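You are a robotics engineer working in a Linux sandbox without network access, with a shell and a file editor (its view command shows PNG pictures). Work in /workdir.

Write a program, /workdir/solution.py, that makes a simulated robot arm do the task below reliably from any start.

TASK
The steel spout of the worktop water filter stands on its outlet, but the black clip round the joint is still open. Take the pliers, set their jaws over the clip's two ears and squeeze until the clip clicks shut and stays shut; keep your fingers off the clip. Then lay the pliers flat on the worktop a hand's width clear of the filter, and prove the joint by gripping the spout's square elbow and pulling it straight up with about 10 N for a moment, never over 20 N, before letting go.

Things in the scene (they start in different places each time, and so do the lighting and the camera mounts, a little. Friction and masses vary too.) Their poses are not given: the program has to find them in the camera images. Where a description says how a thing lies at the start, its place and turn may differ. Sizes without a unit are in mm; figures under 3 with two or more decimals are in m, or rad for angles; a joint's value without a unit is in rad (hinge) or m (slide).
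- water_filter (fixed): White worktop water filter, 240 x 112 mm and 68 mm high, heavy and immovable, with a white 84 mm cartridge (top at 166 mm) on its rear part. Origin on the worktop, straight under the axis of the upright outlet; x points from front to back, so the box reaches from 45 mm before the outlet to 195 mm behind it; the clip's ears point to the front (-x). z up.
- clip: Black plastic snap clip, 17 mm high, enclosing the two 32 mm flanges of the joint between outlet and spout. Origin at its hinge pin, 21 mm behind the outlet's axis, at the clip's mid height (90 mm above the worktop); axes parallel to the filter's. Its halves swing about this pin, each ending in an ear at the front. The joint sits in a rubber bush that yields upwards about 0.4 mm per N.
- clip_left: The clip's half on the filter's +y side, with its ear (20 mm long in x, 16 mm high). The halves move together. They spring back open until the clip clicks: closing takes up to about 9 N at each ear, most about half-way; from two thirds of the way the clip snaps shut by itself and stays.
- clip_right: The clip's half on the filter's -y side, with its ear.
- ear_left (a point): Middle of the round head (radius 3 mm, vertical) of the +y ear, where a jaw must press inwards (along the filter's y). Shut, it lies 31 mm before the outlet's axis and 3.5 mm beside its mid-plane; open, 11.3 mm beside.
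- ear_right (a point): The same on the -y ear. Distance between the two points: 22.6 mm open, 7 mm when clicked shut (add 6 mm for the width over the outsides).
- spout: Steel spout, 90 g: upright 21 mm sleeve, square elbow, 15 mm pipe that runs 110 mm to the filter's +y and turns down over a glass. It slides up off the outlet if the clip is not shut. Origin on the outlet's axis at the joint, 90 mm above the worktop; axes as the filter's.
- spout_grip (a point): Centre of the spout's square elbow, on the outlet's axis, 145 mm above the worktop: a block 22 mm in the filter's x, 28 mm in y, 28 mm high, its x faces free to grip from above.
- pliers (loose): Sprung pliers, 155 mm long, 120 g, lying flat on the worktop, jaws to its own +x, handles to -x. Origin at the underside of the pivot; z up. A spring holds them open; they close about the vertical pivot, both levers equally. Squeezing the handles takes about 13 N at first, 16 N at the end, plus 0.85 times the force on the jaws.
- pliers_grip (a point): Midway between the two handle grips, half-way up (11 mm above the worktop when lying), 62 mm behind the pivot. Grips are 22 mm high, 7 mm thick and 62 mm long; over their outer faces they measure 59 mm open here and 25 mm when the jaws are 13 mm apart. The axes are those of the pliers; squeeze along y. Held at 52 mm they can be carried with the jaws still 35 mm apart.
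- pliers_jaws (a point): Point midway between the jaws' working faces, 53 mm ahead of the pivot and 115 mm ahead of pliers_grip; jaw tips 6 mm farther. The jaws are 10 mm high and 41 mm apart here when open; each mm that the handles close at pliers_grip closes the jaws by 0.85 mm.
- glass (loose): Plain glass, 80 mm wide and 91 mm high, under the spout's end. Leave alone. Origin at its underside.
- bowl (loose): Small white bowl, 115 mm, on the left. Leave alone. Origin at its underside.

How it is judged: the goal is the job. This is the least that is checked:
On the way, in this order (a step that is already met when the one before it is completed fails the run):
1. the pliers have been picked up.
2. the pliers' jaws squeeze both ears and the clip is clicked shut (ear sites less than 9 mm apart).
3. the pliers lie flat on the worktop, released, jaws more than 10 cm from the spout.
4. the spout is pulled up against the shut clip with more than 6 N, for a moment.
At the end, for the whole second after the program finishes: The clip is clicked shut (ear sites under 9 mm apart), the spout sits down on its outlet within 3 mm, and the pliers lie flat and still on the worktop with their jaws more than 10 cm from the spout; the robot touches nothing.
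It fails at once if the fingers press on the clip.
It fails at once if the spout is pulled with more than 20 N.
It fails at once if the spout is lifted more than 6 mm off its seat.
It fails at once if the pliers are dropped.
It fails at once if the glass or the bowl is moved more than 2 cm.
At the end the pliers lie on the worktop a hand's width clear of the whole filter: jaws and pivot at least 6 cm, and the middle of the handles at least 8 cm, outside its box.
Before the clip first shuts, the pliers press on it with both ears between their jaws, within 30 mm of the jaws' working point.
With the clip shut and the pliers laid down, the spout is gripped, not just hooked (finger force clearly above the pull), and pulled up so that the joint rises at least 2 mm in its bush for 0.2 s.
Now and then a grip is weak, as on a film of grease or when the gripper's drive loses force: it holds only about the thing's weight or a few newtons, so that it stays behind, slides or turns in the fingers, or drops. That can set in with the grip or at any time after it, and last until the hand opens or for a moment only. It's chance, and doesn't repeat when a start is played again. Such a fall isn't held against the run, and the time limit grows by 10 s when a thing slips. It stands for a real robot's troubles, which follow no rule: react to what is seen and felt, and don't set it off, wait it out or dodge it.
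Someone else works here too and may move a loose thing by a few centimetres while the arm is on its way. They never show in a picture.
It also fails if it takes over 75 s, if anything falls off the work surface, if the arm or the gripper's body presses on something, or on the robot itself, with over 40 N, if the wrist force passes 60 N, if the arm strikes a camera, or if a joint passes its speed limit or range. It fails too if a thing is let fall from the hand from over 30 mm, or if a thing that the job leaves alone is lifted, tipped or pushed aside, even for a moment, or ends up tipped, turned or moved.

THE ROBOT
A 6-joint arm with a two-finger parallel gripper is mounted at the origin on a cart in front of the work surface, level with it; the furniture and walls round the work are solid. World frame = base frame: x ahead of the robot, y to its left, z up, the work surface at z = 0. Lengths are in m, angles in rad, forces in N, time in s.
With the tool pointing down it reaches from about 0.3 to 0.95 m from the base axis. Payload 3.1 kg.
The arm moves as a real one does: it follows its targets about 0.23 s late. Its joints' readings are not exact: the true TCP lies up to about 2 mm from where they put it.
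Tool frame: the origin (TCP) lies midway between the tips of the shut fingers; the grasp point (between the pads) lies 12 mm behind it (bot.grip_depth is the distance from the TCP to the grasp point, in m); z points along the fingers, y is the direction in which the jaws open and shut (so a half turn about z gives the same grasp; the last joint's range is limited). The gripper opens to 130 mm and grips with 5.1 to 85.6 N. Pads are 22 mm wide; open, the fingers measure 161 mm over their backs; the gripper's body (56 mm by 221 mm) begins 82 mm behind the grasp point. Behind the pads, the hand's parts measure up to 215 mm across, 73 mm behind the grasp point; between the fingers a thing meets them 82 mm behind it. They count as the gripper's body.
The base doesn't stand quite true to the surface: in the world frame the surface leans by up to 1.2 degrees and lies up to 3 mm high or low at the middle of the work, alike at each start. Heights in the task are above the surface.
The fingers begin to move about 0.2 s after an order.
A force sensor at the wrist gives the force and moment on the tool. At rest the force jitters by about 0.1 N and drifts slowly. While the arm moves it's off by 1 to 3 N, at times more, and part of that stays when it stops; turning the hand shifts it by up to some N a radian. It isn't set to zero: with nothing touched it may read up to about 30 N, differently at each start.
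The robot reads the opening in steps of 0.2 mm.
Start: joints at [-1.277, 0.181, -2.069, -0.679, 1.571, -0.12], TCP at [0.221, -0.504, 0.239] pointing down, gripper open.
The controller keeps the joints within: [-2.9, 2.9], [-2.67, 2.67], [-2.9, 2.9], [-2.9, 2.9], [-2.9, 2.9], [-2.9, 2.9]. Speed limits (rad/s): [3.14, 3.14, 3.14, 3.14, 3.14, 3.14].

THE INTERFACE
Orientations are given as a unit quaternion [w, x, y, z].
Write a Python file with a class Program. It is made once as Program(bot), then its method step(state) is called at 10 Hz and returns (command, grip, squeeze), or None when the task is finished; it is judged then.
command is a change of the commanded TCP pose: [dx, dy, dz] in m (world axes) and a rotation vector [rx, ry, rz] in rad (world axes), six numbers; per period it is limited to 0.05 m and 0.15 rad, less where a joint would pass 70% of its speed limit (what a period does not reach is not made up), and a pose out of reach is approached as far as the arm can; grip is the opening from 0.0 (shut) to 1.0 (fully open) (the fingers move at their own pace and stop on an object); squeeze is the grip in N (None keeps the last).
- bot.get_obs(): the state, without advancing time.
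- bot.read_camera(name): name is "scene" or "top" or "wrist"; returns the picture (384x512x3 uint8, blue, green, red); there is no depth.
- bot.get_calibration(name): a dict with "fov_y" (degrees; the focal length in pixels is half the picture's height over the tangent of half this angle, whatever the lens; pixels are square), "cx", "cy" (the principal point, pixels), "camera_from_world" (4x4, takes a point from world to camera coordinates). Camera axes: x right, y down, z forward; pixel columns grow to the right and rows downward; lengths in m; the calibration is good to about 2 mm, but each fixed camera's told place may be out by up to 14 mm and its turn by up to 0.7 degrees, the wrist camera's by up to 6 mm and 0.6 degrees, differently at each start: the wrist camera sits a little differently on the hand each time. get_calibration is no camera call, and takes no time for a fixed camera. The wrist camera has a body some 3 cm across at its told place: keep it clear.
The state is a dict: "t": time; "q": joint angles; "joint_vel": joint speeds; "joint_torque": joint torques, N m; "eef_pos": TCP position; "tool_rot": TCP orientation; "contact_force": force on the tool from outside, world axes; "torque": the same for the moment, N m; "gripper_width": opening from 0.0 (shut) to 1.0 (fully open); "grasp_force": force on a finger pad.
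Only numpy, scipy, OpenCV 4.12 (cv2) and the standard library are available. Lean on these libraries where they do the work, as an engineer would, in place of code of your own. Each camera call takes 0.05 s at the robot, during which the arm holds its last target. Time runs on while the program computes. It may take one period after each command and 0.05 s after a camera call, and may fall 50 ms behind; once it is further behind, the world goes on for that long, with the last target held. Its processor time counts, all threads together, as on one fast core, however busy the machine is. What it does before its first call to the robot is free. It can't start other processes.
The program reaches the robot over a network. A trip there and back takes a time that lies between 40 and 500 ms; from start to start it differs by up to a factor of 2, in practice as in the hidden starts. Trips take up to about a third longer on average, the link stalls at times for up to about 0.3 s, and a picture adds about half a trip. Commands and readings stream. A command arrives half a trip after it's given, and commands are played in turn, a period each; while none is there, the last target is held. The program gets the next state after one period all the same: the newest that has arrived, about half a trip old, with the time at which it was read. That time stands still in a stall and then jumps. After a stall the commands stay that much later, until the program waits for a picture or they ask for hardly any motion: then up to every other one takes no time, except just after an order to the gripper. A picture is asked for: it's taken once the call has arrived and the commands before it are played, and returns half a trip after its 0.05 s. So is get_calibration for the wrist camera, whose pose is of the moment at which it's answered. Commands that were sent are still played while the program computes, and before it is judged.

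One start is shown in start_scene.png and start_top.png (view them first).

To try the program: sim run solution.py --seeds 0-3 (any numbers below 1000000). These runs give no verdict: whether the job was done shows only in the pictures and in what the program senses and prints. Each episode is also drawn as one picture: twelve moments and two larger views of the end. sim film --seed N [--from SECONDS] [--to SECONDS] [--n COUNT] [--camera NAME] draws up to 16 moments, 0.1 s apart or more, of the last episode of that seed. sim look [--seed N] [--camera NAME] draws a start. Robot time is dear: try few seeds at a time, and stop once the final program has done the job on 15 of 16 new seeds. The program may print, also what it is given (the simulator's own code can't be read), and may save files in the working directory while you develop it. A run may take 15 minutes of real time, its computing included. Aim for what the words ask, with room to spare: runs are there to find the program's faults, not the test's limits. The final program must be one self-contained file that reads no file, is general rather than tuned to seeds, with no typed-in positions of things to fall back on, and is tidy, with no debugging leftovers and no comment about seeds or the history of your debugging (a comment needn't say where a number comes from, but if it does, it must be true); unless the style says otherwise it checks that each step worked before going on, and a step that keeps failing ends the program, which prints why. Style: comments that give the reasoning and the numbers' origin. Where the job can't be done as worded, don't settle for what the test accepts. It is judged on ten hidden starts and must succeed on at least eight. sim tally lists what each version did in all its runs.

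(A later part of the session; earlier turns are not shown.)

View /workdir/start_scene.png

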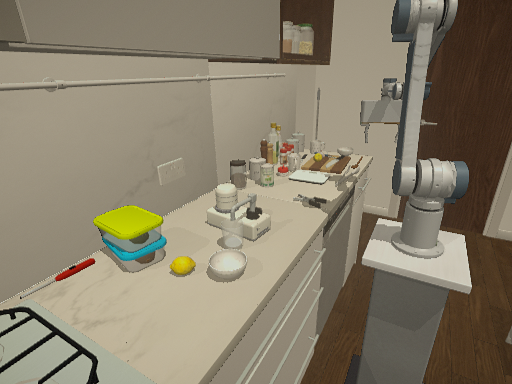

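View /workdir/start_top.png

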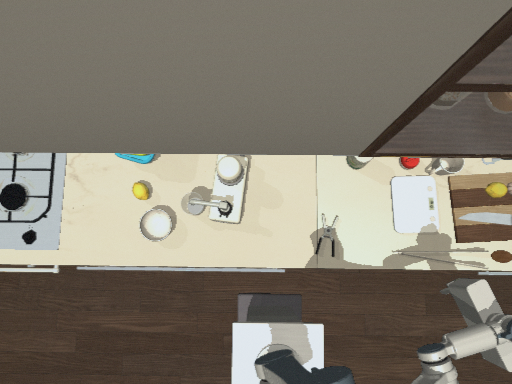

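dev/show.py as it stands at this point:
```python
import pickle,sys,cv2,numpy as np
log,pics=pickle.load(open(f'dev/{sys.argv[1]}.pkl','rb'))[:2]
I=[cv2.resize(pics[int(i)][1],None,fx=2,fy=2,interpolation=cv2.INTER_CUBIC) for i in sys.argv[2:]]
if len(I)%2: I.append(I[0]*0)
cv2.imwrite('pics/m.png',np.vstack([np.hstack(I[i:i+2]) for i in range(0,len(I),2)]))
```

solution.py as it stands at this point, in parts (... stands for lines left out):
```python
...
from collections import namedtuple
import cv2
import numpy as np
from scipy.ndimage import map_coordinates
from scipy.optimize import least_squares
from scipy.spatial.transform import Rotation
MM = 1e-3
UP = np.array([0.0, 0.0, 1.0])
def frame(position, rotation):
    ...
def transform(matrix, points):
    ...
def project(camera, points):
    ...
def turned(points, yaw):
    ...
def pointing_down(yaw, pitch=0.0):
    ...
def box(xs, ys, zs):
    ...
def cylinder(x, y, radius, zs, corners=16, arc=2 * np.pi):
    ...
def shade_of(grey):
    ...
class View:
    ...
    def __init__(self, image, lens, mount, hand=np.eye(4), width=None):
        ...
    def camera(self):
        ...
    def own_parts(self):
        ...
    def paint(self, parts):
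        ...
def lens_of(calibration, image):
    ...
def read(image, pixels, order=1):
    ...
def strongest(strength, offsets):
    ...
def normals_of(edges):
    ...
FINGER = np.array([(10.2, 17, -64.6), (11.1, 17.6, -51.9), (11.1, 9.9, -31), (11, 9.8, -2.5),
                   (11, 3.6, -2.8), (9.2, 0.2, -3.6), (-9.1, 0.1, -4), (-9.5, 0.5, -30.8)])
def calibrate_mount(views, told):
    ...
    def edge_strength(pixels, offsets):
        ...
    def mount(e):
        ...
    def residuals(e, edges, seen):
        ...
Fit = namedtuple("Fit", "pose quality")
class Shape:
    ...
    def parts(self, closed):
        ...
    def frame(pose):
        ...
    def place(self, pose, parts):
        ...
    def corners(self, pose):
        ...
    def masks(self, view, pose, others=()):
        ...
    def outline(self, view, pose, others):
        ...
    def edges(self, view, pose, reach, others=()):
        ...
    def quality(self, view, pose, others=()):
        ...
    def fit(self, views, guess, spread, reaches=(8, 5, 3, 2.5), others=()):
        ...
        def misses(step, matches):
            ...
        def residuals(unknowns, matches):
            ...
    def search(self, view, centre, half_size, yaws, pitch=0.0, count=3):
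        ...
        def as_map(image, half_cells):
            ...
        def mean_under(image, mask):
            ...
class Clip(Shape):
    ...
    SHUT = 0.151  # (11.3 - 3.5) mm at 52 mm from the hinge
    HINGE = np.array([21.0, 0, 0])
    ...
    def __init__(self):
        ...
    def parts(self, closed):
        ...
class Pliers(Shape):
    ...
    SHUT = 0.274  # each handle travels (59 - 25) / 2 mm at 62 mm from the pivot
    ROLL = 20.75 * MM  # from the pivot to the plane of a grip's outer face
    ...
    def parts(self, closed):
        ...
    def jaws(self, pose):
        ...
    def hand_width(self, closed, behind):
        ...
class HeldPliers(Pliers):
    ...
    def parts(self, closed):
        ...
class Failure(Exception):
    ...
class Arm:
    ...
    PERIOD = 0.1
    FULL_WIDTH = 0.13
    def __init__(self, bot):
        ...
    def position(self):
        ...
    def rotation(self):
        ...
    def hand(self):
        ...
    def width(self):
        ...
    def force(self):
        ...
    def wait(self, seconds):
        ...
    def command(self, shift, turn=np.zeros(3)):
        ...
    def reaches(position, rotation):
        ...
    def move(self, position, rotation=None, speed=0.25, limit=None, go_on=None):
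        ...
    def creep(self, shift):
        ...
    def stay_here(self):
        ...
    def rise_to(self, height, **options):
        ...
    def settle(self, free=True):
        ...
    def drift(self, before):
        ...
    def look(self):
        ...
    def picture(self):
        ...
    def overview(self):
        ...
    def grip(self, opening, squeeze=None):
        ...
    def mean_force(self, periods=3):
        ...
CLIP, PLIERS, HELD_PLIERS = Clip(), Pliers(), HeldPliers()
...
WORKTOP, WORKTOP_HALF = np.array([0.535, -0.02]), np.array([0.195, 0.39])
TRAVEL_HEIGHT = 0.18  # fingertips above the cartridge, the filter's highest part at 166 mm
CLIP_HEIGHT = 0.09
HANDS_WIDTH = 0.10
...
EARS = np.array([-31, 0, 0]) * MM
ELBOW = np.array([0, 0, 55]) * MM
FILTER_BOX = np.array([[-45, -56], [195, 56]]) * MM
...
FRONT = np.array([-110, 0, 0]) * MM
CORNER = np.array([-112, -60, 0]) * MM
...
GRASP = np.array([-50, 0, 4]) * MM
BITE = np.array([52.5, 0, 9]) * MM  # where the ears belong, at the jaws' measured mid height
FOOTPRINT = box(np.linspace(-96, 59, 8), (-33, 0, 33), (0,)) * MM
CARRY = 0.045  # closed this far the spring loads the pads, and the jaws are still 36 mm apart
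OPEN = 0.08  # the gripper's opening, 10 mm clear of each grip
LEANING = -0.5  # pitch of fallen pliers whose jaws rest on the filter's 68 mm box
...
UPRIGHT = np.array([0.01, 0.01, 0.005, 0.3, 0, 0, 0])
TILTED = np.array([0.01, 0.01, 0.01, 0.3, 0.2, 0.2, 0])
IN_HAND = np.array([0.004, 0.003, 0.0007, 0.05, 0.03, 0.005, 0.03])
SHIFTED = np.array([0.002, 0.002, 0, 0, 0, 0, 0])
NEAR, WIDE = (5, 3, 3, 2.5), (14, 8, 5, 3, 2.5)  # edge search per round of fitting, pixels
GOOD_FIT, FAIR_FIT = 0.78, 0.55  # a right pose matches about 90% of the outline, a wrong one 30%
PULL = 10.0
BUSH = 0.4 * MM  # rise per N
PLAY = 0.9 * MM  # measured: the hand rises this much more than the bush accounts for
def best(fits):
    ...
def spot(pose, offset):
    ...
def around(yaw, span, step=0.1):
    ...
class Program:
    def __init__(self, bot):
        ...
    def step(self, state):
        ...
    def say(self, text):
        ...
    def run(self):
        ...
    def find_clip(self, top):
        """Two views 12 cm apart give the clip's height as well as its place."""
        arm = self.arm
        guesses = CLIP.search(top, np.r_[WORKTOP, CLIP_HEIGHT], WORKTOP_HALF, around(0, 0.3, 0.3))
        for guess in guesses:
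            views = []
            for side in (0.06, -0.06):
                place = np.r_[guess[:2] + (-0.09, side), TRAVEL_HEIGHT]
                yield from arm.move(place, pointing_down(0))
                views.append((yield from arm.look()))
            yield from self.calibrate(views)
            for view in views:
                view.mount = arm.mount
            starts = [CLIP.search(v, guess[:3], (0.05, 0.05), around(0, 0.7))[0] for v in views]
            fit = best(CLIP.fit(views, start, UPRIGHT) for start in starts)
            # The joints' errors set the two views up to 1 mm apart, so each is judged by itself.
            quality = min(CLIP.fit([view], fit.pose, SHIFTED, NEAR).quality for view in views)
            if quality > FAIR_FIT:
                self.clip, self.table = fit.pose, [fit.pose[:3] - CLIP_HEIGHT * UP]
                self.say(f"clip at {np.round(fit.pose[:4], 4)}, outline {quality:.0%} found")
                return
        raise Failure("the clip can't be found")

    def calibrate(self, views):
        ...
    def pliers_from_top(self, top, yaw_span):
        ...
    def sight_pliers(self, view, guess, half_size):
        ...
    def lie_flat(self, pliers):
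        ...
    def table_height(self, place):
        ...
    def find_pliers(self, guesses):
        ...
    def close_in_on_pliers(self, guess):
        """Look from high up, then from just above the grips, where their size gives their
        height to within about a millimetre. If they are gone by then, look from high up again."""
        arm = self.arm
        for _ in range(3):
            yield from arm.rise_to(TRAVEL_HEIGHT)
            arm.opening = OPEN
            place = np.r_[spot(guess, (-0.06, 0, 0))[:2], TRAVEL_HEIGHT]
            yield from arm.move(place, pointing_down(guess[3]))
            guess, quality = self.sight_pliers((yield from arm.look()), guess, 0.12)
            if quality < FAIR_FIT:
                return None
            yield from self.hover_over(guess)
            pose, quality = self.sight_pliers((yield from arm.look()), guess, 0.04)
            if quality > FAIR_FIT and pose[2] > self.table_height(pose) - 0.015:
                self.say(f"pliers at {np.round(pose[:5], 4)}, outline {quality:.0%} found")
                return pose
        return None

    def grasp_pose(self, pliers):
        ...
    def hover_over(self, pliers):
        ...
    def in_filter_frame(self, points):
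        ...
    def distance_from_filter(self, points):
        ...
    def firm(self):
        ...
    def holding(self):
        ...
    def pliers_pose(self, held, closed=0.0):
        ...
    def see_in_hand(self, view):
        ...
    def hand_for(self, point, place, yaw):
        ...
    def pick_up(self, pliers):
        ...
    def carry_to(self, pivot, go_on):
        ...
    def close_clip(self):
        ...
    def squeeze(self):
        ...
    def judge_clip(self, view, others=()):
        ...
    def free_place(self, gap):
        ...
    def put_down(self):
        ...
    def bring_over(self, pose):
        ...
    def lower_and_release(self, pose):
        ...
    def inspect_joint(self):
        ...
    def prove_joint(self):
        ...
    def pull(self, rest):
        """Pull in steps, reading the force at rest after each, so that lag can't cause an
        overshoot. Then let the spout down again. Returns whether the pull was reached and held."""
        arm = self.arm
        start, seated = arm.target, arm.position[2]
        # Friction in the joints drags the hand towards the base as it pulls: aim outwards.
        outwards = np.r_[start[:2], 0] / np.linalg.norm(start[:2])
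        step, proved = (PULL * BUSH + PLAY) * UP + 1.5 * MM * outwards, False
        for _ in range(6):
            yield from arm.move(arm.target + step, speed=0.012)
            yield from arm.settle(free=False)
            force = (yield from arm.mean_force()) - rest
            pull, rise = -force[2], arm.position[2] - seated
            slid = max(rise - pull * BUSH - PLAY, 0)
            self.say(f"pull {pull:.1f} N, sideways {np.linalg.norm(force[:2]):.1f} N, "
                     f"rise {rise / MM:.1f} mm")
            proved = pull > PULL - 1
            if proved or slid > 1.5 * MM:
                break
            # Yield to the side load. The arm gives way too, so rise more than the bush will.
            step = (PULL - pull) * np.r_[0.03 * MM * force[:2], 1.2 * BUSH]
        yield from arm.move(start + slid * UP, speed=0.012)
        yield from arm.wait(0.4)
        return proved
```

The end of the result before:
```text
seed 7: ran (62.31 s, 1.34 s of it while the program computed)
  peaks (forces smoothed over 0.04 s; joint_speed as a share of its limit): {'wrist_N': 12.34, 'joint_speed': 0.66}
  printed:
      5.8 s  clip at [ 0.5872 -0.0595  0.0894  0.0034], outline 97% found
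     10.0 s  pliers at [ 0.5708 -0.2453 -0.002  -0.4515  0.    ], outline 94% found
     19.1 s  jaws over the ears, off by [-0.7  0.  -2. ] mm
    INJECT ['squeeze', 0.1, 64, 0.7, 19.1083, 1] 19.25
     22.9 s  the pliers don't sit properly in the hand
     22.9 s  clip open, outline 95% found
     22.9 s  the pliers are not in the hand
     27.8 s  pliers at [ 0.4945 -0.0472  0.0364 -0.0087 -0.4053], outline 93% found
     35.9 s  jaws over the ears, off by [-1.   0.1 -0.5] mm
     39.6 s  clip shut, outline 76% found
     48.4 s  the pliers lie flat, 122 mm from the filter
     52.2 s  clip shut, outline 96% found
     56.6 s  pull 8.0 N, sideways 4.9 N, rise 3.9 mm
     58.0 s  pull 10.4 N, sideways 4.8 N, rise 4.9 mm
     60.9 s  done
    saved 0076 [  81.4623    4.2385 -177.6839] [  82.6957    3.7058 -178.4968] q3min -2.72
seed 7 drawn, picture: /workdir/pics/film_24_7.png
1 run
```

```bash
cd /workdir; sim run solution.py --seeds 2000-2007 | tee dev/f1.txt
```

```text
seed 2000: ran (45.85 s, 0.57 s of it while the program computed)
  peaks (forces smoothed over 0.04 s; joint_speed as a share of its limit): {'wrist_N': 14.0, 'joint_speed': 0.51}; upsets: ['pliers was moved 18 mm at 7.0 s']
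  printed:
      6.1 s  clip at [ 0.5978  0.0108  0.0896 -0.0219], outline 90% found
     10.8 s  pliers at [ 0.5773 -0.3188 -0.003  -0.1394  0.    ], outline 97% found
     20.2 s  jaws over the ears, off by [-0.9  0.4 -1.7] mm
     23.9 s  clip shut, outline 89% found
     31.9 s  the pliers lie flat, 122 mm from the filter
     35.8 s  clip shut, outline 94% found
     40.1 s  pull 7.8 N, sideways 4.9 N, rise 3.9 mm
     41.4 s  pull 10.5 N, sideways 5.0 N, rise 5.0 mm
     44.5 s  done
seed 2001: ran (44.5 s, 0.52 s of it while the program computed)
  peaks (forces smoothed over 0.04 s; joint_speed as a share of its limit): {'wrist_N': 13.78, 'joint_speed': 0.45}
  printed:
      6.6 s  clip at [0.6692 0.094  0.0911 0.2531], outline 98% found
     11.1 s  pliers at [ 5.377e-01 -1.615e-01 -5.000e-04 -2.453e-01  0.000e+00], outline 95% found
     19.7 s  jaws over the ears, off by [-1.   0.5 -1.3] mm
     23.4 s  clip shut, outline 87% found
     30.8 s  the pliers lie flat, 121 mm from the filter
     34.5 s  clip shut, outline 100% found
     38.9 s  pull 6.5 N, sideways 5.7 N, rise 3.5 mm
     40.1 s  pull 11.8 N, sideways 5.3 N, rise 5.6 mm
     43.1 s  done
seed 2002: ran (46.09 s, 0.55 s of it while the program computed)
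  peaks (forces smoothed over 0.04 s; joint_speed as a share of its limit): {'wrist_N': 13.55, 'joint_speed': 0.46}
  printed:
      6.6 s  clip at [ 0.6621  0.1264  0.0926 -0.2187], outline 94% found
     11.3 s  pliers at [ 0.5887 -0.2537 -0.0018 -0.3126  0.    ], outline 95% found
     20.8 s  jaws over the ears, off by [ 0.1  0.6 -1. ] mm
     24.5 s  clip shut, outline 84% found
     32.4 s  the pliers lie flat, 121 mm from the filter
     36.1 s  clip shut, outline 99% found
     40.4 s  pull 6.5 N, sideways 5.4 N, rise 3.5 mm
     41.8 s  pull 11.6 N, sideways 5.3 N, rise 5.7 mm
     44.8 s  done
seed 2003: ran (46.62 s, 0.56 s of it while the program computed)
  peaks (forces smoothed over 0.04 s; joint_speed as a share of its limit): {'wrist_N': 17.36, 'joint_speed': 0.51}
  printed:
      6.2 s  clip at [0.5191 0.0658 0.0906 0.2759], outline 98% found
     10.8 s  pliers at [ 0.6186 -0.1718 -0.0015 -0.0398  0.    ], outline 95% found
     19.9 s  jaws over the ears, off by [-0.9  0.5 -1.4] mm
     23.7 s  clip shut, outline 92% found
     32.6 s  the pliers lie flat, 122 mm from the filter
     36.4 s  clip shut, outline 100% found
     40.8 s  pull 7.0 N, sideways 5.5 N, rise 3.8 mm
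     42.1 s  pull 11.2 N, sideways 5.2 N, rise 5.5 mm
     45.2 s  done
seed 2004: ran (45.28 s, 0.59 s of it while the program computed)
  peaks (forces smoothed over 0.04 s; joint_speed as a share of its limit): {'wrist_N': 17.2, 'joint_speed': 0.51}; upsets: ['pliers was moved 35 mm at 1.6 s']
  printed:
      5.9 s  clip at [0.5595 0.004  0.0913 0.0899], outline 90% found
     10.2 s  pliers at [ 0.4955 -0.2408 -0.0021  0.3744  0.    ], outline 95% found
     19.1 s  jaws over the ears, off by [-0.1 -0.  -0.3] mm
     22.8 s  clip shut, outline 81% found
     31.5 s  the pliers lie flat, 122 mm from the filter
     35.3 s  clip shut, outline 97% found
     39.6 s  pull 7.4 N, sideways 5.7 N, rise 3.9 mm
     40.9 s  pull 10.9 N, sideways 5.1 N, rise 5.3 mm
     43.9 s  done
seed 2005: ran (46.42 s, 0.58 s of it while the program computed)
  peaks (forces smoothed over 0.04 s; joint_speed as a share of its limit): {'wrist_N': 17.23, 'joint_speed': 0.51}; upsets: ['pliers was moved 27 mm at 7.9 s']
  printed:
      6.2 s  clip at [0.514  0.1011 0.0917 0.2183], outline 97% found
     10.8 s  pliers at [ 0.6118 -0.265  -0.0024 -0.2353  0.    ], outline 96% found
     20.1 s  jaws over the ears, off by [-0.8 -0.1 -1.4] mm
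     23.9 s  clip shut, outline 91% found
     32.7 s  the pliers lie flat, 123 mm from the filter
     36.5 s  clip shut, outline 100% found
     40.8 s  pull 7.7 N, sideways 5.2 N, rise 3.9 mm
     42.1 s  pull 10.8 N, sideways 5.2 N, rise 5.2 mm
     45.1 s  done
seed 2006: ran (43.59 s, 0.64 s of it while the program computed)
  peaks (forces smoothed over 0.04 s; joint_speed as a share of its limit): {'wrist_N': 13.26, 'joint_speed': 0.38}; upsets: ['pliers was moved 24 mm at 1.9 s']
  printed:
      6.5 s  clip at [ 0.6905  0.0482  0.0909 -0.0918], outline 98% found
     10.9 s  pliers at [ 5.375e-01 -1.130e-01  5.000e-04 -4.930e-01  0.000e+00], outline 96% found
     19.0 s  jaws over the ears, off by [-0.5  0.5 -2.2] mm
     22.8 s  clip shut, outline 88% found
     29.7 s  the pliers lie flat, 123 mm from the filter
     33.5 s  clip shut, outline 97% found
     37.9 s  pull 7.0 N, sideways 5.6 N, rise 3.6 mm
     39.2 s  pull 11.1 N, sideways 5.1 N, rise 5.4 mm
     42.2 s  done
seed 2007: ran (46.1 s, 0.53 s of it while the program computed)
  peaks (forces smoothed over 0.04 s; joint_speed as a share of its limit): {'wrist_N': 13.28, 'joint_speed': 0.49}; upsets: ['pliers was moved 34 mm at 1.4 s']
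  printed:
      6.0 s  clip at [ 0.605  -0.0272  0.0901  0.0795], outline 99% found
     10.8 s  pliers at [ 0.4677 -0.3443 -0.003  -0.2075  0.    ], outline 95% found
     19.4 s  jaws over the ears, off by [-0.9 -0.3 -2.5] mm
     23.2 s  clip shut, outline 90% found
     32.1 s  the pliers lie flat, 122 mm from the filter
     35.9 s  clip shut, outline 99% found
     40.3 s  pull 7.6 N, sideways 2.6 N, rise 3.9 mm
     41.6 s  pull 10.5 N, sideways 5.2 N, rise 5.0 mm
     44.7 s  done
seed 2000 drawn, picture: /workdir/pics/film_32_2000.png
seed 2001 drawn, picture: /workdir/pics/film_32_2001.png
seed 2002 drawn, picture: /workdir/pics/film_32_2002.png
seed 2003 drawn, picture: /workdir/pics/film_32_2003.png
seed 2004 drawn, picture: /workdir/pics/film_32_2004.png
seed 2005 drawn, picture: /workdir/pics/film_32_2005.png
seed 2006 drawn, picture: /workdir/pics/film_32_2006.png
seed 2007 drawn, picture: /workdir/pics/film_32_2007.png
8 run
```

```bash
cd /workdir; python3 - <<'E'
exec(open('dev/ed.py').read())
span("            # Yield to the side load.","        yield from arm.move(start + slid",'''            # Yield to the side load. That frees some pull too, so rise less than the bush will.
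            step = (PULL - pull) * np.r_[0.025 * MM * force[:2], 0.8 * BUSH]
''')
rep("clip at {np.round(fit.pose[:4], 4)}, outline","clip at {np.round(fit.pose[:3] / MM)} mm, outline")
rep("pliers at {np.round(pose[:5], 4)}, outline","pliers at {np.round(pose[:3] / MM)} mm, outline")
save()
E
sim run solution.py --seeds 3000-3007 | tee dev/f2.txt
```

View /workdir/pics/film_32_2006.png

```text
seed 3000: ran (47.46 s, 0.51 s of it while the program computed)
  peaks (forces smoothed over 0.04 s; joint_speed as a share of its limit): {'wrist_N': 16.46, 'joint_speed': 0.5}; upsets: ['pliers was moved 17 mm at 7.6 s']
  printed:
      6.3 s  clip at [505.  99.  92.] mm, outline 95% found
     11.2 s  pliers at [ 462. -282.   -3.] mm, outline 96% found
     21.3 s  jaws over the ears, off by [-0.3 -0.1 -2. ] mm
     25.0 s  clip shut, outline 88% found
     33.8 s  the pliers lie flat, 128 mm from the filter
     37.6 s  clip shut, outline 100% found
     41.9 s  pull 7.7 N, sideways 4.6 N, rise 4.0 mm
     43.2 s  pull 10.0 N, sideways 5.5 N, rise 4.8 mm
     46.1 s  done
seed 3001: ran (46.15 s, 0.53 s of it while the program computed)
  peaks (forces smoothed over 0.04 s; joint_speed as a share of its limit): {'wrist_N': 12.82, 'joint_speed': 0.51}
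  printed:
      6.2 s  clip at [556.  68.  91.] mm, outline 92% found
     10.9 s  pliers at [ 514. -286.   -2.] mm, outline 96% found
     20.2 s  jaws over the ears, off by [-0.8 -0.  -2.2] mm
     23.9 s  clip shut, outline 94% found
     32.5 s  the pliers lie flat, 123 mm from the filter
     36.3 s  clip shut, outline 99% found
     40.6 s  pull 7.4 N, sideways 5.5 N, rise 3.9 mm
     41.9 s  pull 9.8 N, sideways 5.1 N, rise 4.8 mm
     44.8 s  done
seed 3002: ran (46.6 s, 0.58 s of it while the program computed)
  peaks (forces smoothed over 0.04 s; joint_speed as a share of its limit): {'wrist_N': 18.23, 'joint_speed': 0.51}
  printed:
      6.3 s  clip at [513.  73.  92.] mm, outline 96% found
     10.9 s  pliers at [ 535. -212.   -2.] mm, outline 97% found
     20.2 s  jaws over the ears, off by [-0.7  0.4 -1.8] mm
     24.0 s  clip shut, outline 75% found
     32.7 s  the pliers lie flat, 127 mm from the filter
     36.5 s  clip shut, outline 100% found
     40.9 s  pull 7.2 N, sideways 5.8 N, rise 3.9 mm
     42.2 s  pull 9.8 N, sideways 4.9 N, rise 5.0 mm
     45.2 s  done
seed 3003: ran (45.18 s, 0.56 s of it while the program computed)
  peaks (forces smoothed over 0.04 s; joint_speed as a share of its limit): {'wrist_N': 12.19, 'joint_speed': 0.5}
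  printed:
      6.5 s  clip at [572. 149.  92.] mm, outline 99% found
     10.9 s  pliers at [ 474. -127.    0.] mm, outline 96% found
     19.4 s  jaws over the ears, off by [-0.8  0.5 -2. ] mm
     23.1 s  clip shut, outline 85% found
     31.5 s  the pliers lie flat, 121 mm from the filter
     35.3 s  clip shut, outline 100% found
     39.6 s  pull 6.7 N, sideways 5.6 N, rise 3.7 mm
     40.9 s  pull 9.7 N, sideways 5.4 N, rise 5.0 mm
     43.8 s  done
seed 3004: ran (47.38 s, 0.48 s of it while the program computed)
  peaks (forces smoothed over 0.04 s; joint_speed as a share of its limit): {'wrist_N': 12.75, 'joint_speed': 0.51}
  printed:
      6.5 s  clip at [507. 101.  92.] mm, outline 95% found
     11.1 s  pliers at [ 639. -200.   -2.] mm, outline 96% found
     20.6 s  jaws over the ears, off by [-0.7  0.6 -2.1] mm
     24.4 s  clip shut, outline 85% found
     33.2 s  the pliers lie flat, 123 mm from the filter
     37.3 s  clip shut, outline 96% found
     41.7 s  pull 7.3 N, sideways 5.6 N, rise 3.9 mm
     43.0 s  pull 10.0 N, sideways 5.4 N, rise 4.9 mm
     46.0 s  done
seed 3005: ran (47.43 s, 0.5 s of it while the program computed)
  peaks (forces smoothed over 0.04 s; joint_speed as a share of its limit): {'wrist_N': 13.69, 'joint_speed': 0.51}; upsets: ['pliers was moved 35 mm at 8.2 s']
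  printed:
      6.4 s  clip at [503. 165.  92.] mm, outline 95% found
     11.5 s  pliers at [ 636. -284.   -4.] mm, outline 96% found
     21.5 s  jaws over the ears, off by [-1.1  0.3 -2.2] mm
     25.2 s  clip shut, outline 89% found
     33.8 s  the pliers lie flat, 126 mm from the filter
     37.6 s  clip shut, outline 100% found
     41.9 s  pull 7.6 N, sideways 5.6 N, rise 3.9 mm
     43.2 s  pull 10.0 N, sideways 5.5 N, rise 4.8 mm
     46.1 s  done
seed 3006: ran (46.49 s, 0.54 s of it while the program computed)
  peaks (forces smoothed over 0.04 s; joint_speed as a share of its limit): {'wrist_N': 15.48, 'joint_speed': 0.48}; upsets: ['pliers was moved 27 mm at 7.1 s']
  printed:
      6.5 s  clip at [611. 110.  93.] mm, outline 95% found
     10.9 s  pliers at [579. -66.   0.] mm, outline 95% found
     19.9 s  jaws over the ears, off by [-0.1  0.1 -0.8] mm
     23.6 s  clip shut, outline 74% found
     32.7 s  the pliers lie flat, 121 mm from the filter
     36.5 s  clip shut, outline 94% found
     40.9 s  pull 7.1 N, sideways 5.9 N, rise 3.7 mm
     42.2 s  pull 9.8 N, sideways 5.4 N, rise 4.9 mm
     45.1 s  done
seed 3007: ran (46.28 s, 0.54 s of it while the program computed)
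  peaks (forces smoothed over 0.04 s; joint_speed as a share of its limit): {'wrist_N': 15.48, 'joint_speed': 0.48}; upsets: ['pliers was moved 22 mm at 8.5 s']
  printed:
      6.7 s  clip at [625. 231.  94.] mm, outline 96% found
     11.7 s  pliers at [ 518. -269.   -2.] mm, outline 96% found
     21.0 s  jaws over the ears, off by [-0.4  0.5 -1.7] mm
     24.7 s  clip shut, outline 92% found
     32.6 s  the pliers lie flat, 121 mm from the filter
     36.4 s  clip shut, outline 99% found
     40.7 s  pull 6.5 N, sideways 5.9 N, rise 3.6 mm
     42.0 s  pull 10.1 N, sideways 5.2 N, rise 5.0 mm
     44.9 s  done
seed 3000 drawn, picture: /workdir/pics/film_40_3000.png
seed 3001 drawn, picture: /workdir/pics/film_40_3001.png
seed 3002 drawn, picture: /workdir/pics/film_40_3002.png
seed 3003 drawn, picture: /workdir/pics/film_40_3003.png
seed 3004 drawn, picture: /workdir/pics/film_40_3004.png
seed 3005 drawn, picture: /workdir/pics/film_40_3005.png
seed 3006 drawn, picture: /workdir/pics/film_40_3006.png
seed 3007 drawn, picture: /workdir/pics/film_40_3007.png
8 run
```

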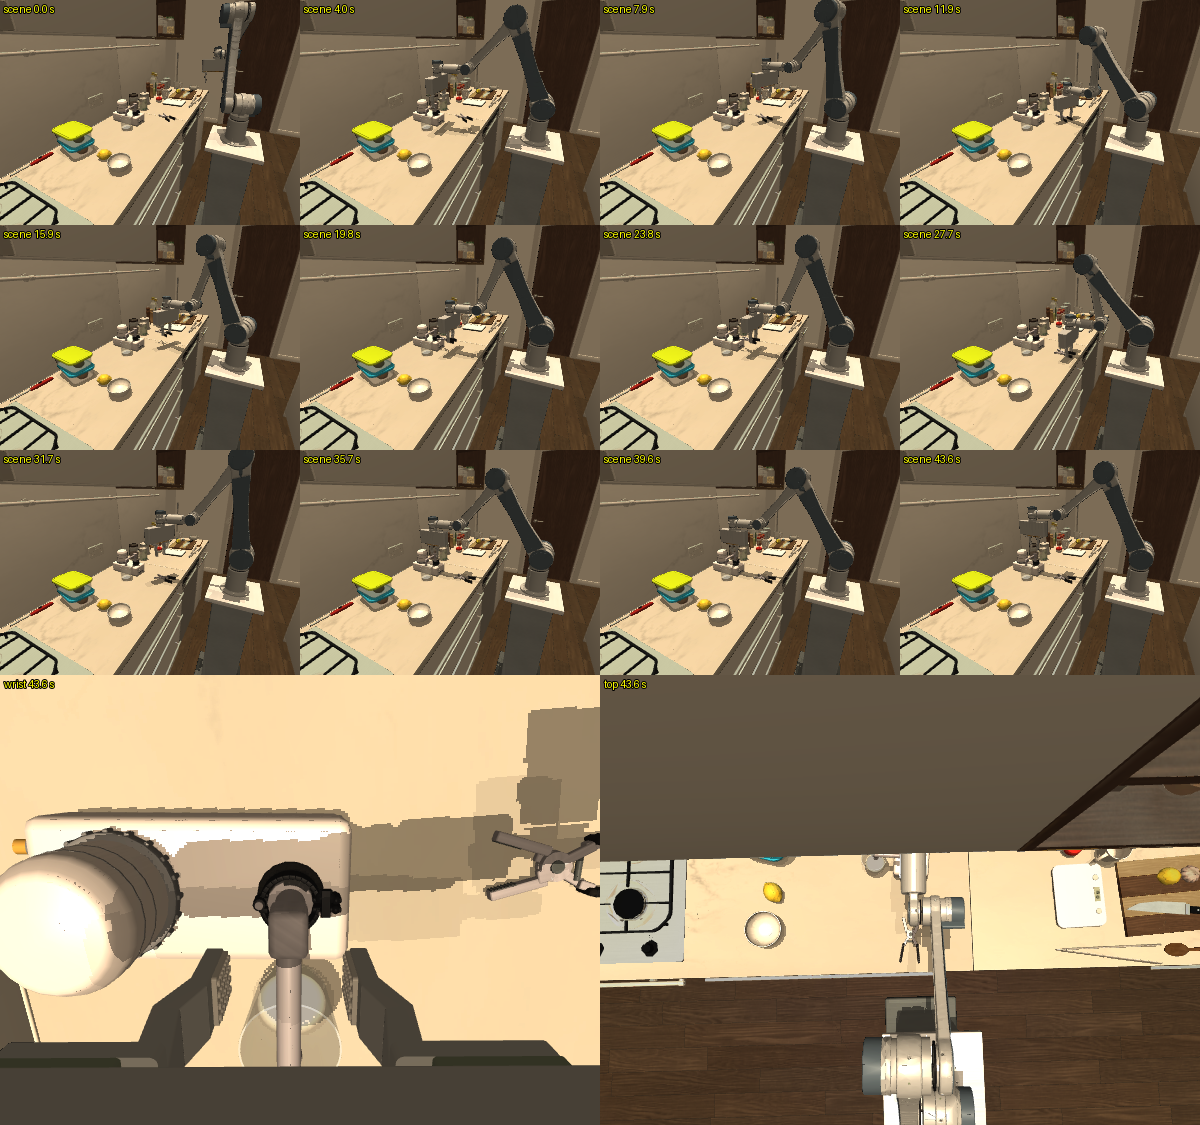

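```bash
cd /workdir; sim run solution.py --seeds 3008-3015 | tee dev/f3.txt | grep -v drawn; sim tally solution.py; python3 -c "
import cv2,glob,numpy as np
I=[cv2.resize(cv2.imread(glob.glob(f'pics/film_*_{s}.png')[0])[675:],(680,255),interpolation=cv2.INTER_AREA) for s in range(3000,3016)];I+=[I[0]*0]*2
cv2.imwrite('pics/m.png',np.vstack([np.hstack(I[i:i+3]) for i in range(0,18,3)]))"; sed -n '1,/-- the arm/p' solution.py | grep -nE '#|"""' | head -80; grep -nE 'seed|open\(|pickle' solution.py
```

View /workdir/pics/m.png

```text
seed 3008: ran (45.44 s, 0.49 s of it while the program computed)
  peaks (forces smoothed over 0.04 s; joint_speed as a share of its limit): {'wrist_N': 17.88, 'joint_speed': 0.47}; upsets: ['pliers was moved 26 mm at 2.0 s']
  printed:
      6.7 s  clip at [665. 120.  92.] mm, outline 98% found
     11.5 s  pliers at [ 494. -172.   -0.] mm, outline 97% found
     19.9 s  jaws over the ears, off by [-0.5  0.3 -1.7] mm
     23.7 s  clip shut, outline 92% found
     31.6 s  the pliers lie flat, 123 mm from the filter
     35.4 s  clip shut, outline 100% found
     39.9 s  pull 6.9 N, sideways 5.3 N, rise 3.6 mm
     41.2 s  pull 9.6 N, sideways 5.0 N, rise 4.8 mm
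     44.1 s  done
seed 3009: ran (46.53 s, 0.55 s of it while the program computed)
  peaks (forces smoothed over 0.04 s; joint_speed as a share of its limit): {'wrist_N': 21.08, 'joint_speed': 0.33}; upsets: ['pliers was moved 21 mm at 7.8 s']
  printed:
      6.8 s  clip at [686. 140.  93.] mm, outline 93% found
     11.6 s  pliers at [ 606. -219.   -2.] mm, outline 95% found
     21.3 s  jaws over the ears, off by [ 0.6  0.  -2. ] mm
     25.1 s  clip shut, outline 86% found
     32.6 s  the pliers lie flat, 120 mm from the filter
     36.4 s  clip shut, outline 99% found
     41.0 s  pull 7.0 N, sideways 5.3 N, rise 3.6 mm
     42.2 s  pull 9.7 N, sideways 5.6 N, rise 4.8 mm
     45.1 s  done
seed 3010: ran (46.25 s, 0.57 s of it while the program computed)
  peaks (forces smoothed over 0.04 s; joint_speed as a share of its limit): {'wrist_N': 13.12, 'joint_speed': 0.48}; upsets: ['pliers was moved 18 mm at 2.0 s']
  printed:
      6.3 s  clip at [604.  99.  93.] mm, outline 97% found
     10.9 s  pliers at [ 559. -198.   -1.] mm, outline 96% found
     20.4 s  jaws over the ears, off by [ 0.   0.2 -1.7] mm
     24.1 s  clip shut, outline 79% found
     32.6 s  the pliers lie flat, 121 mm from the filter
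     36.4 s  clip shut, outline 100% found
     40.7 s  pull 7.4 N, sideways 5.7 N, rise 3.7 mm
     42.0 s  pull 9.5 N, sideways 5.4 N, rise 4.7 mm
     44.9 s  done
seed 3011: ran (45.86 s, 0.53 s of it while the program computed)
  peaks (forces smoothed over 0.04 s; joint_speed as a share of its limit): {'wrist_N': 12.97, 'joint_speed': 0.5}; upsets: ['pliers was moved 27 mm at 6.8 s']
  printed:
      6.0 s  clip at [571.   1.  91.] mm, outline 98% found
     10.6 s  pliers at [ 527. -275.   -2.] mm, outline 96% found
     19.6 s  jaws over the ears, off by [-0.3  0.3 -1.8] mm
     23.3 s  clip shut, outline 90% found
     32.0 s  the pliers lie flat, 122 mm from the filter
     35.9 s  clip shut, outline 100% found
     40.2 s  pull 7.5 N, sideways 5.7 N, rise 3.8 mm
     41.5 s  pull 9.7 N, sideways 5.2 N, rise 4.8 mm
     44.5 s  done
seed 3012: ran (45.29 s, 0.58 s of it while the program computed)
  peaks (forces smoothed over 0.04 s; joint_speed as a share of its limit): {'wrist_N': 14.55, 'joint_speed': 0.51}
  printed:
      5.9 s  clip at [506. -41.  90.] mm, outline 98% found
      9.7 s  pliers at [ 551. -172.   -1.] mm, outline 96% found
     18.7 s  jaws over the ears, off by [-0.4  0.3 -1.7] mm
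     22.5 s  clip shut, outline 80% found
     31.4 s  the pliers lie flat, 127 mm from the filter
     35.2 s  clip shut, outline 100% found
     39.6 s  pull 7.5 N, sideways 5.7 N, rise 3.9 mm
     40.9 s  pull 9.7 N, sideways 5.3 N, rise 4.9 mm
     43.9 s  done
seed 3013: ran (45.49 s, 0.59 s of it while the program computed)
  peaks (forces smoothed over 0.04 s; joint_speed as a share of its limit): {'wrist_N': 18.4, 'joint_speed': 0.5}
  printed:
      5.7 s  clip at [496. -19.  90.] mm, outline 99% found
      9.9 s  pliers at [ 593. -227.   -2.] mm, outline 95% found
     18.9 s  jaws over the ears, off by [-0.9  0.6 -2. ] mm
     22.7 s  clip shut, outline 90% found
     31.8 s  the pliers lie flat, 124 mm from the filter
     35.5 s  clip shut, outline 100% found
     39.8 s  pull 7.6 N, sideways 5.8 N, rise 3.9 mm
     41.1 s  pull 9.9 N, sideways 5.3 N, rise 4.8 mm
     44.1 s  done
seed 3014: ran (45.85 s, 0.55 s of it while the program computed)
  peaks (forces smoothed over 0.04 s; joint_speed as a share of its limit): {'wrist_N': 16.95, 'joint_speed': 0.51}; upsets: ['pliers was moved 22 mm at 7.4 s']
  printed:
      6.3 s  clip at [554.  83.  91.] mm, outline 94% found
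     11.0 s  pliers at [ 494. -270.   -2.] mm, outline 96% found
     19.6 s  jaws over the ears, off by [-1.5  0.1 -2.1] mm
     23.4 s  clip shut, outline 91% found
     32.0 s  the pliers lie flat, 123 mm from the filter
     35.9 s  clip shut, outline 100% found
     40.3 s  pull 6.8 N, sideways 5.7 N, rise 3.8 mm
     41.6 s  pull 9.9 N, sideways 5.4 N, rise 5.0 mm
     44.5 s  done
seed 3015: ran (45.37 s, 0.58 s of it while the program computed)
  peaks (forces smoothed over 0.04 s; joint_speed as a share of its limit): {'wrist_N': 12.42, 'joint_speed': 0.51}; upsets: ['pliers was moved 17 mm at 6.4 s']
  printed:
      5.4 s  clip at [479.  21.  90.] mm, outline 91% found
     10.0 s  pliers at [ 550. -268.   -3.] mm, outline 95% found
     19.6 s  jaws over the ears, off by [-0.4 -0.5 -1.2] mm
     23.4 s  clip shut, outline 84% found
     31.6 s  the pliers lie flat, 123 mm from the filter
     35.4 s  clip shut, outline 97% found
     39.7 s  pull 8.0 N, sideways 5.5 N, rise 4.0 mm
     41.0 s  pull 9.8 N, sideways 4.9 N, rise 4.7 mm
     44.0 s  done
8 run
versions 1-7: 11 runs
version 8, dev/injected.py: 1 runs, on seeds 5; peak wrist force 34 N, highest fall 32 mm, largest shift of a thing to be left alone 0 mm
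version 9, dev/injected.py: 1 runs, on seeds 7; peak wrist force 16 N, highest fall 7 mm, largest shift of a thing to be left alone 0 mm
version 10, dev/injected.py: 1 runs, on seeds 12; peak wrist force 3 N, highest fall 60 mm, largest shift of a thing to be left alone 0 mm
version 11, dev/injected.py: 1 runs, on seeds 12; peak wrist force 17 N, highest fall 54 mm, largest shift of a thing to be left alone 0 mm
version 12, dev/injected.py: 1 runs, on seeds 7; peak wrist force 13 N, highest fall 7 mm, largest shift of a thing to be left alone 0 mm
version 13, dev/injected.py: 1 runs, on seeds 23; peak wrist force 14 N, highest fall 33 mm, largest shift of a thing to be left alone 0 mm
version 14, dev/traced.py: 4 runs, on seeds 100-103; peak wrist force 21 N, highest fall 0 mm, largest shift of a thing to be left alone 0 mm
version 15, dev/injected.py: 1 runs, on seeds 7; peak wrist force 25 N, highest fall 7 mm, largest shift of a thing to be left alone 0 mm
version 16, dev/injected.py: 1 runs, on seeds 103; peak wrist force 14 N, highest fall 0 mm, largest shift of a thing to be left alone 0 mm
version 17, dev/injected.py: 1 runs, on seeds 7; peak wrist force 12 N, highest fall 7 mm, largest shift of a thing to be left alone 0 mm
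version 18, solution.py: 8 runs, on seeds 2000-2007; peak wrist force 17 N, highest fall 0 mm, largest shift of a thing to be left alone 0 mm
version 19, solution.py as it stands: 16 runs, on seeds 3000-3015; peak wrist force 21 N, highest fall 0 mm, largest shift of a thing to be left alone 0 mm
1:"""Shut the filter's snap clip with the pliers, lay them down and pull-test the spout.
7:"""
20:# ---------------------------------------------------------------- geometry
38:    """Points turned about the z axis."""
44:    """Tool orientation with the fingers down and the camera's side (tool x) towards yaw.
45:    A positive pitch lowers that side."""
58:# ---------------------------------------------------------------- pictures
61:    """On a log scale an edge is as strong in shadow as in light; the offset tames noise."""
66:    """A picture and where it was taken. For a fixed camera, `hand` is the world frame."""
79:        """Convex pieces of the gripper that hide part of the picture."""
108:    """Per row: sub-pixel offset and height of the best peak, nearer peaks being preferred."""
121:# ---------------------------------------------------------------- the camera's mount
123:# A finger's outline as the wrist camera sees it (tool frame, y counted from the pad's face),
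124:# triangulated from pictures at several openings; its height was set by touching the worktop.
130:    """The camera-from-tool matrix that puts the open fingers where the views show them, and
131:    the share of their outline that was found. They may be lighter or darker than the ground."""
145:    # Try every shift of the mount within its stated error, then refine all six freedoms.
170:# ---------------------------------------------------------------- dark things
176:    """A thing made of two hinged halves, seen as dark convex parts on a lighter ground.
179:    """
182:        """The dark parts in the thing's frame."""
185:    covers = ()  # its own light parts, which may hide the dark ones
186:    light_corners = 0  # so many of the first corners belong to light faces with a dark rim
200:        """Where the view should show the thing's dark parts, and where it can't."""
205:        """Points on the visible outline, each as weights on the corners, and their normals."""
226:        """The outline, and for each of its points the dark-to-light edge within reach pixels."""
232:        # The log scale picks the edge but shifts it to the dark side, so the grey levels place it.
238:        """The share of the dark parts' outline that lies on an edge of the picture."""
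244:        """Refine a pose against the views. spread: how far each number may be out (0: fixed)."""
255:            # Blur and exposure move all edges alike by part of a pixel: the last unknown.
272:        """The likeliest open poses within half_size of centre, best first.
276:        """
314:    """Origin on the outlet's axis at the clip's mid height, axes as the filter's.
317:    """
319:    SHUT = 0.151  # (11.3 - 3.5) mm at 52 mm from the hinge
343:    """Origin and axes as in the task. Grips and rivet were measured in wrist pictures."""
345:    SHUT = 0.274  # each handle travels (59 - 25) / 2 mm at 62 mm from the pivot
346:    ROLL = 20.75 * MM  # from the pivot to the plane of a grip's outer face
360:        """The gripper opening that closes them this far, with the pads `behind` the pivot.
364:        """
370:    """With the tops of the steel jaws, which show best how the pliers sit in the hand."""
379:# ---------------------------------------------------------------- the arm
```

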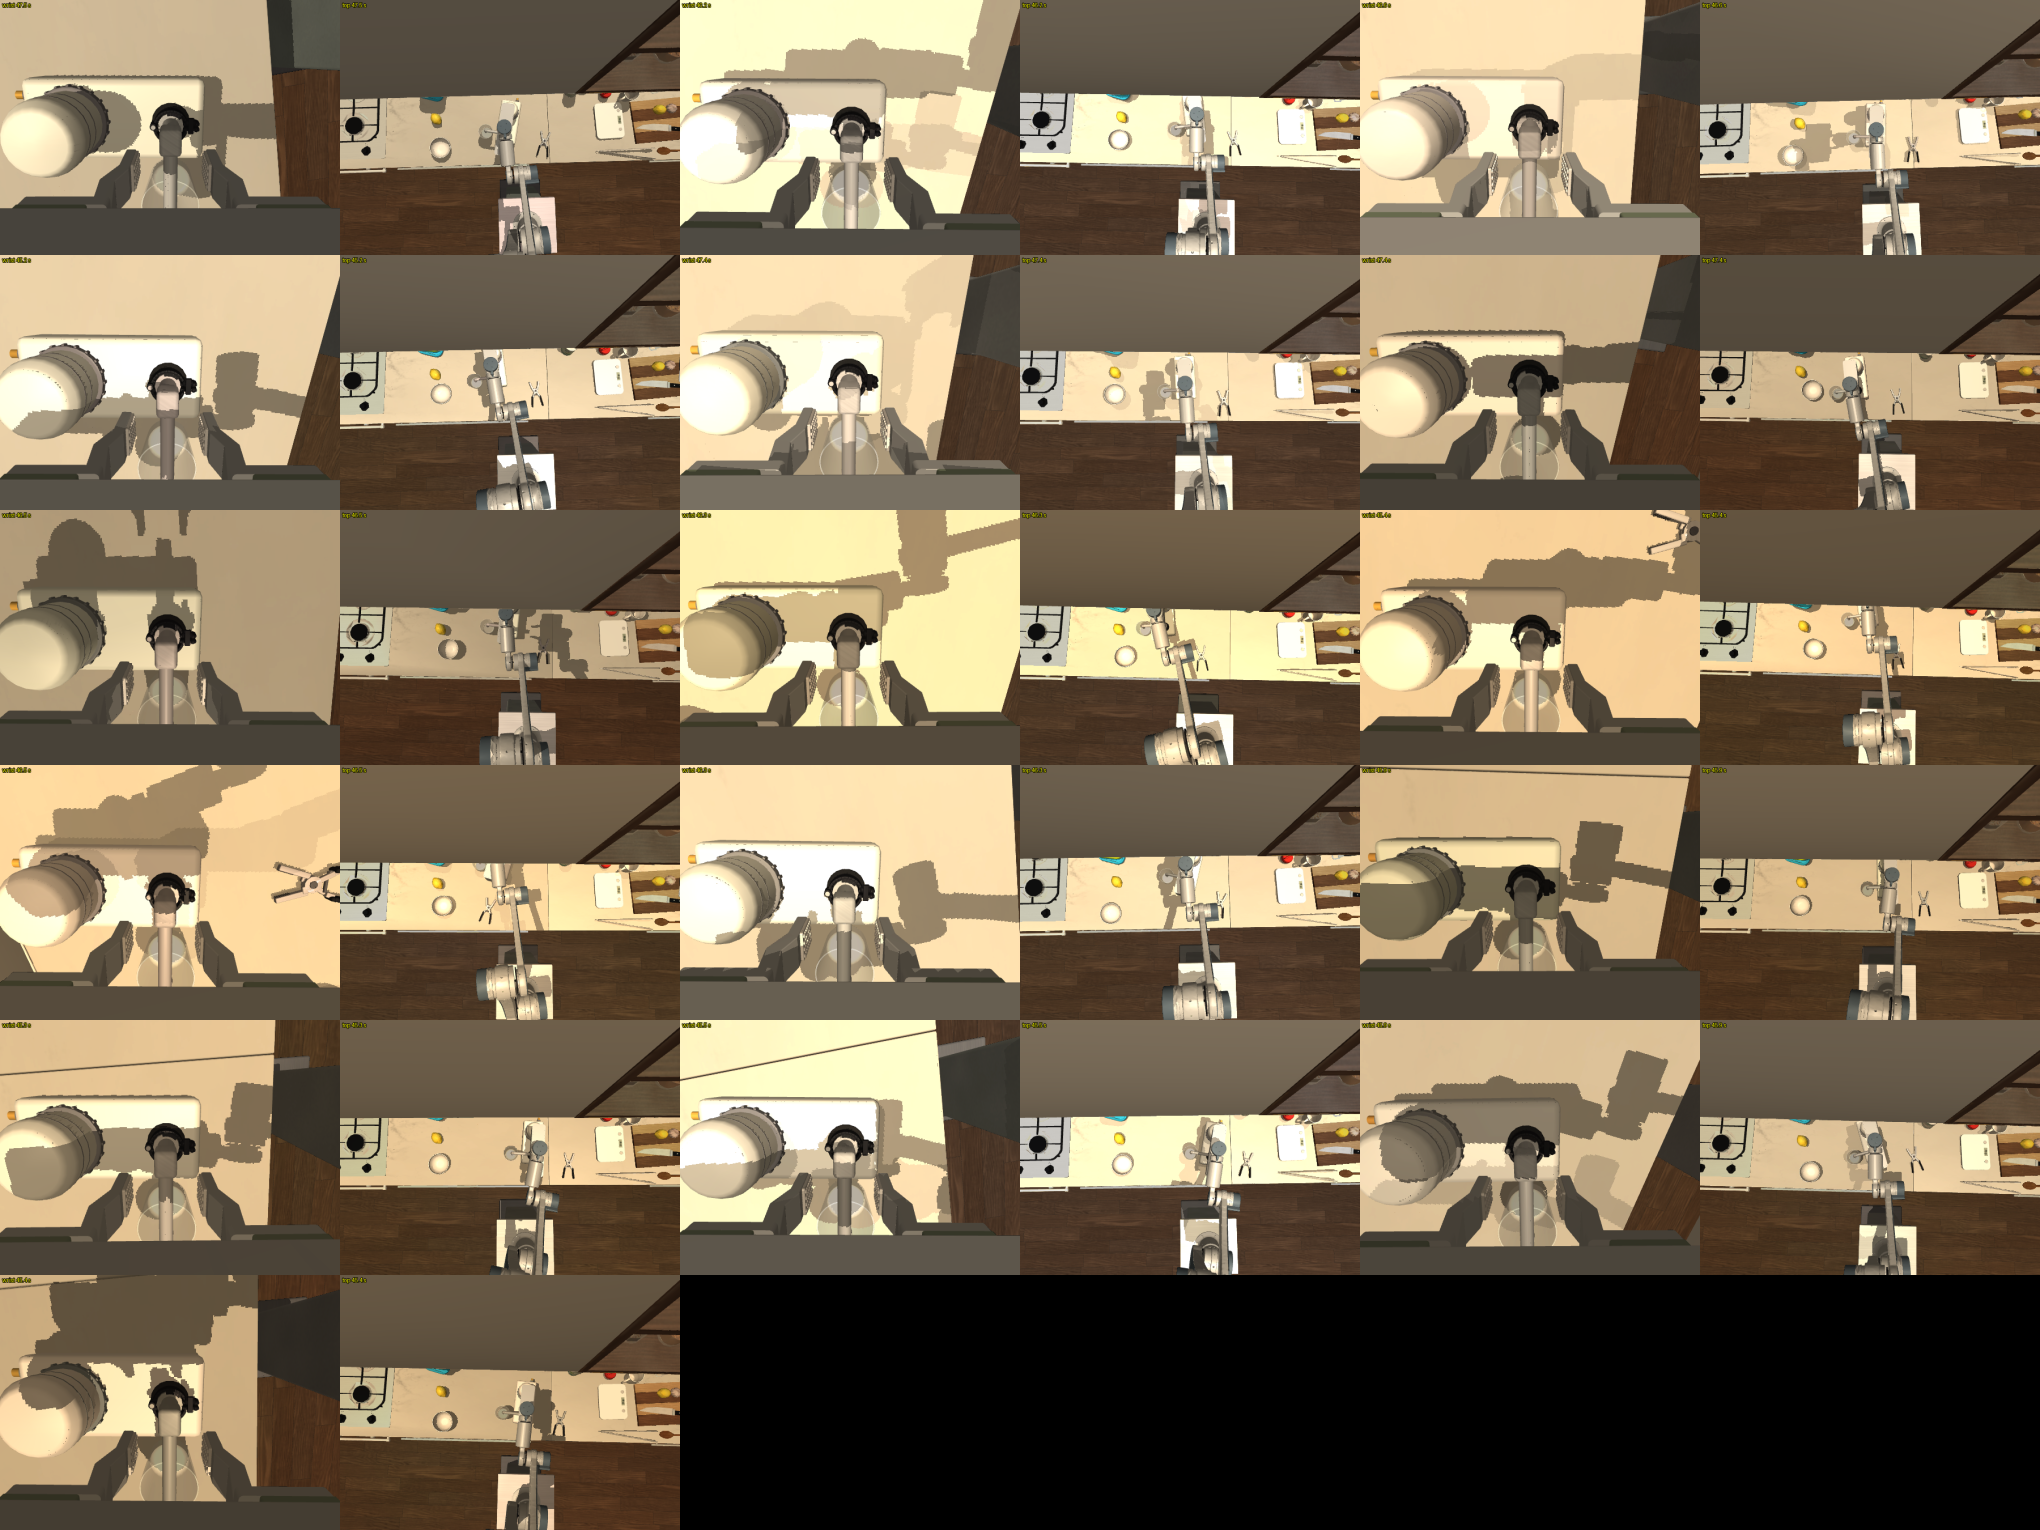

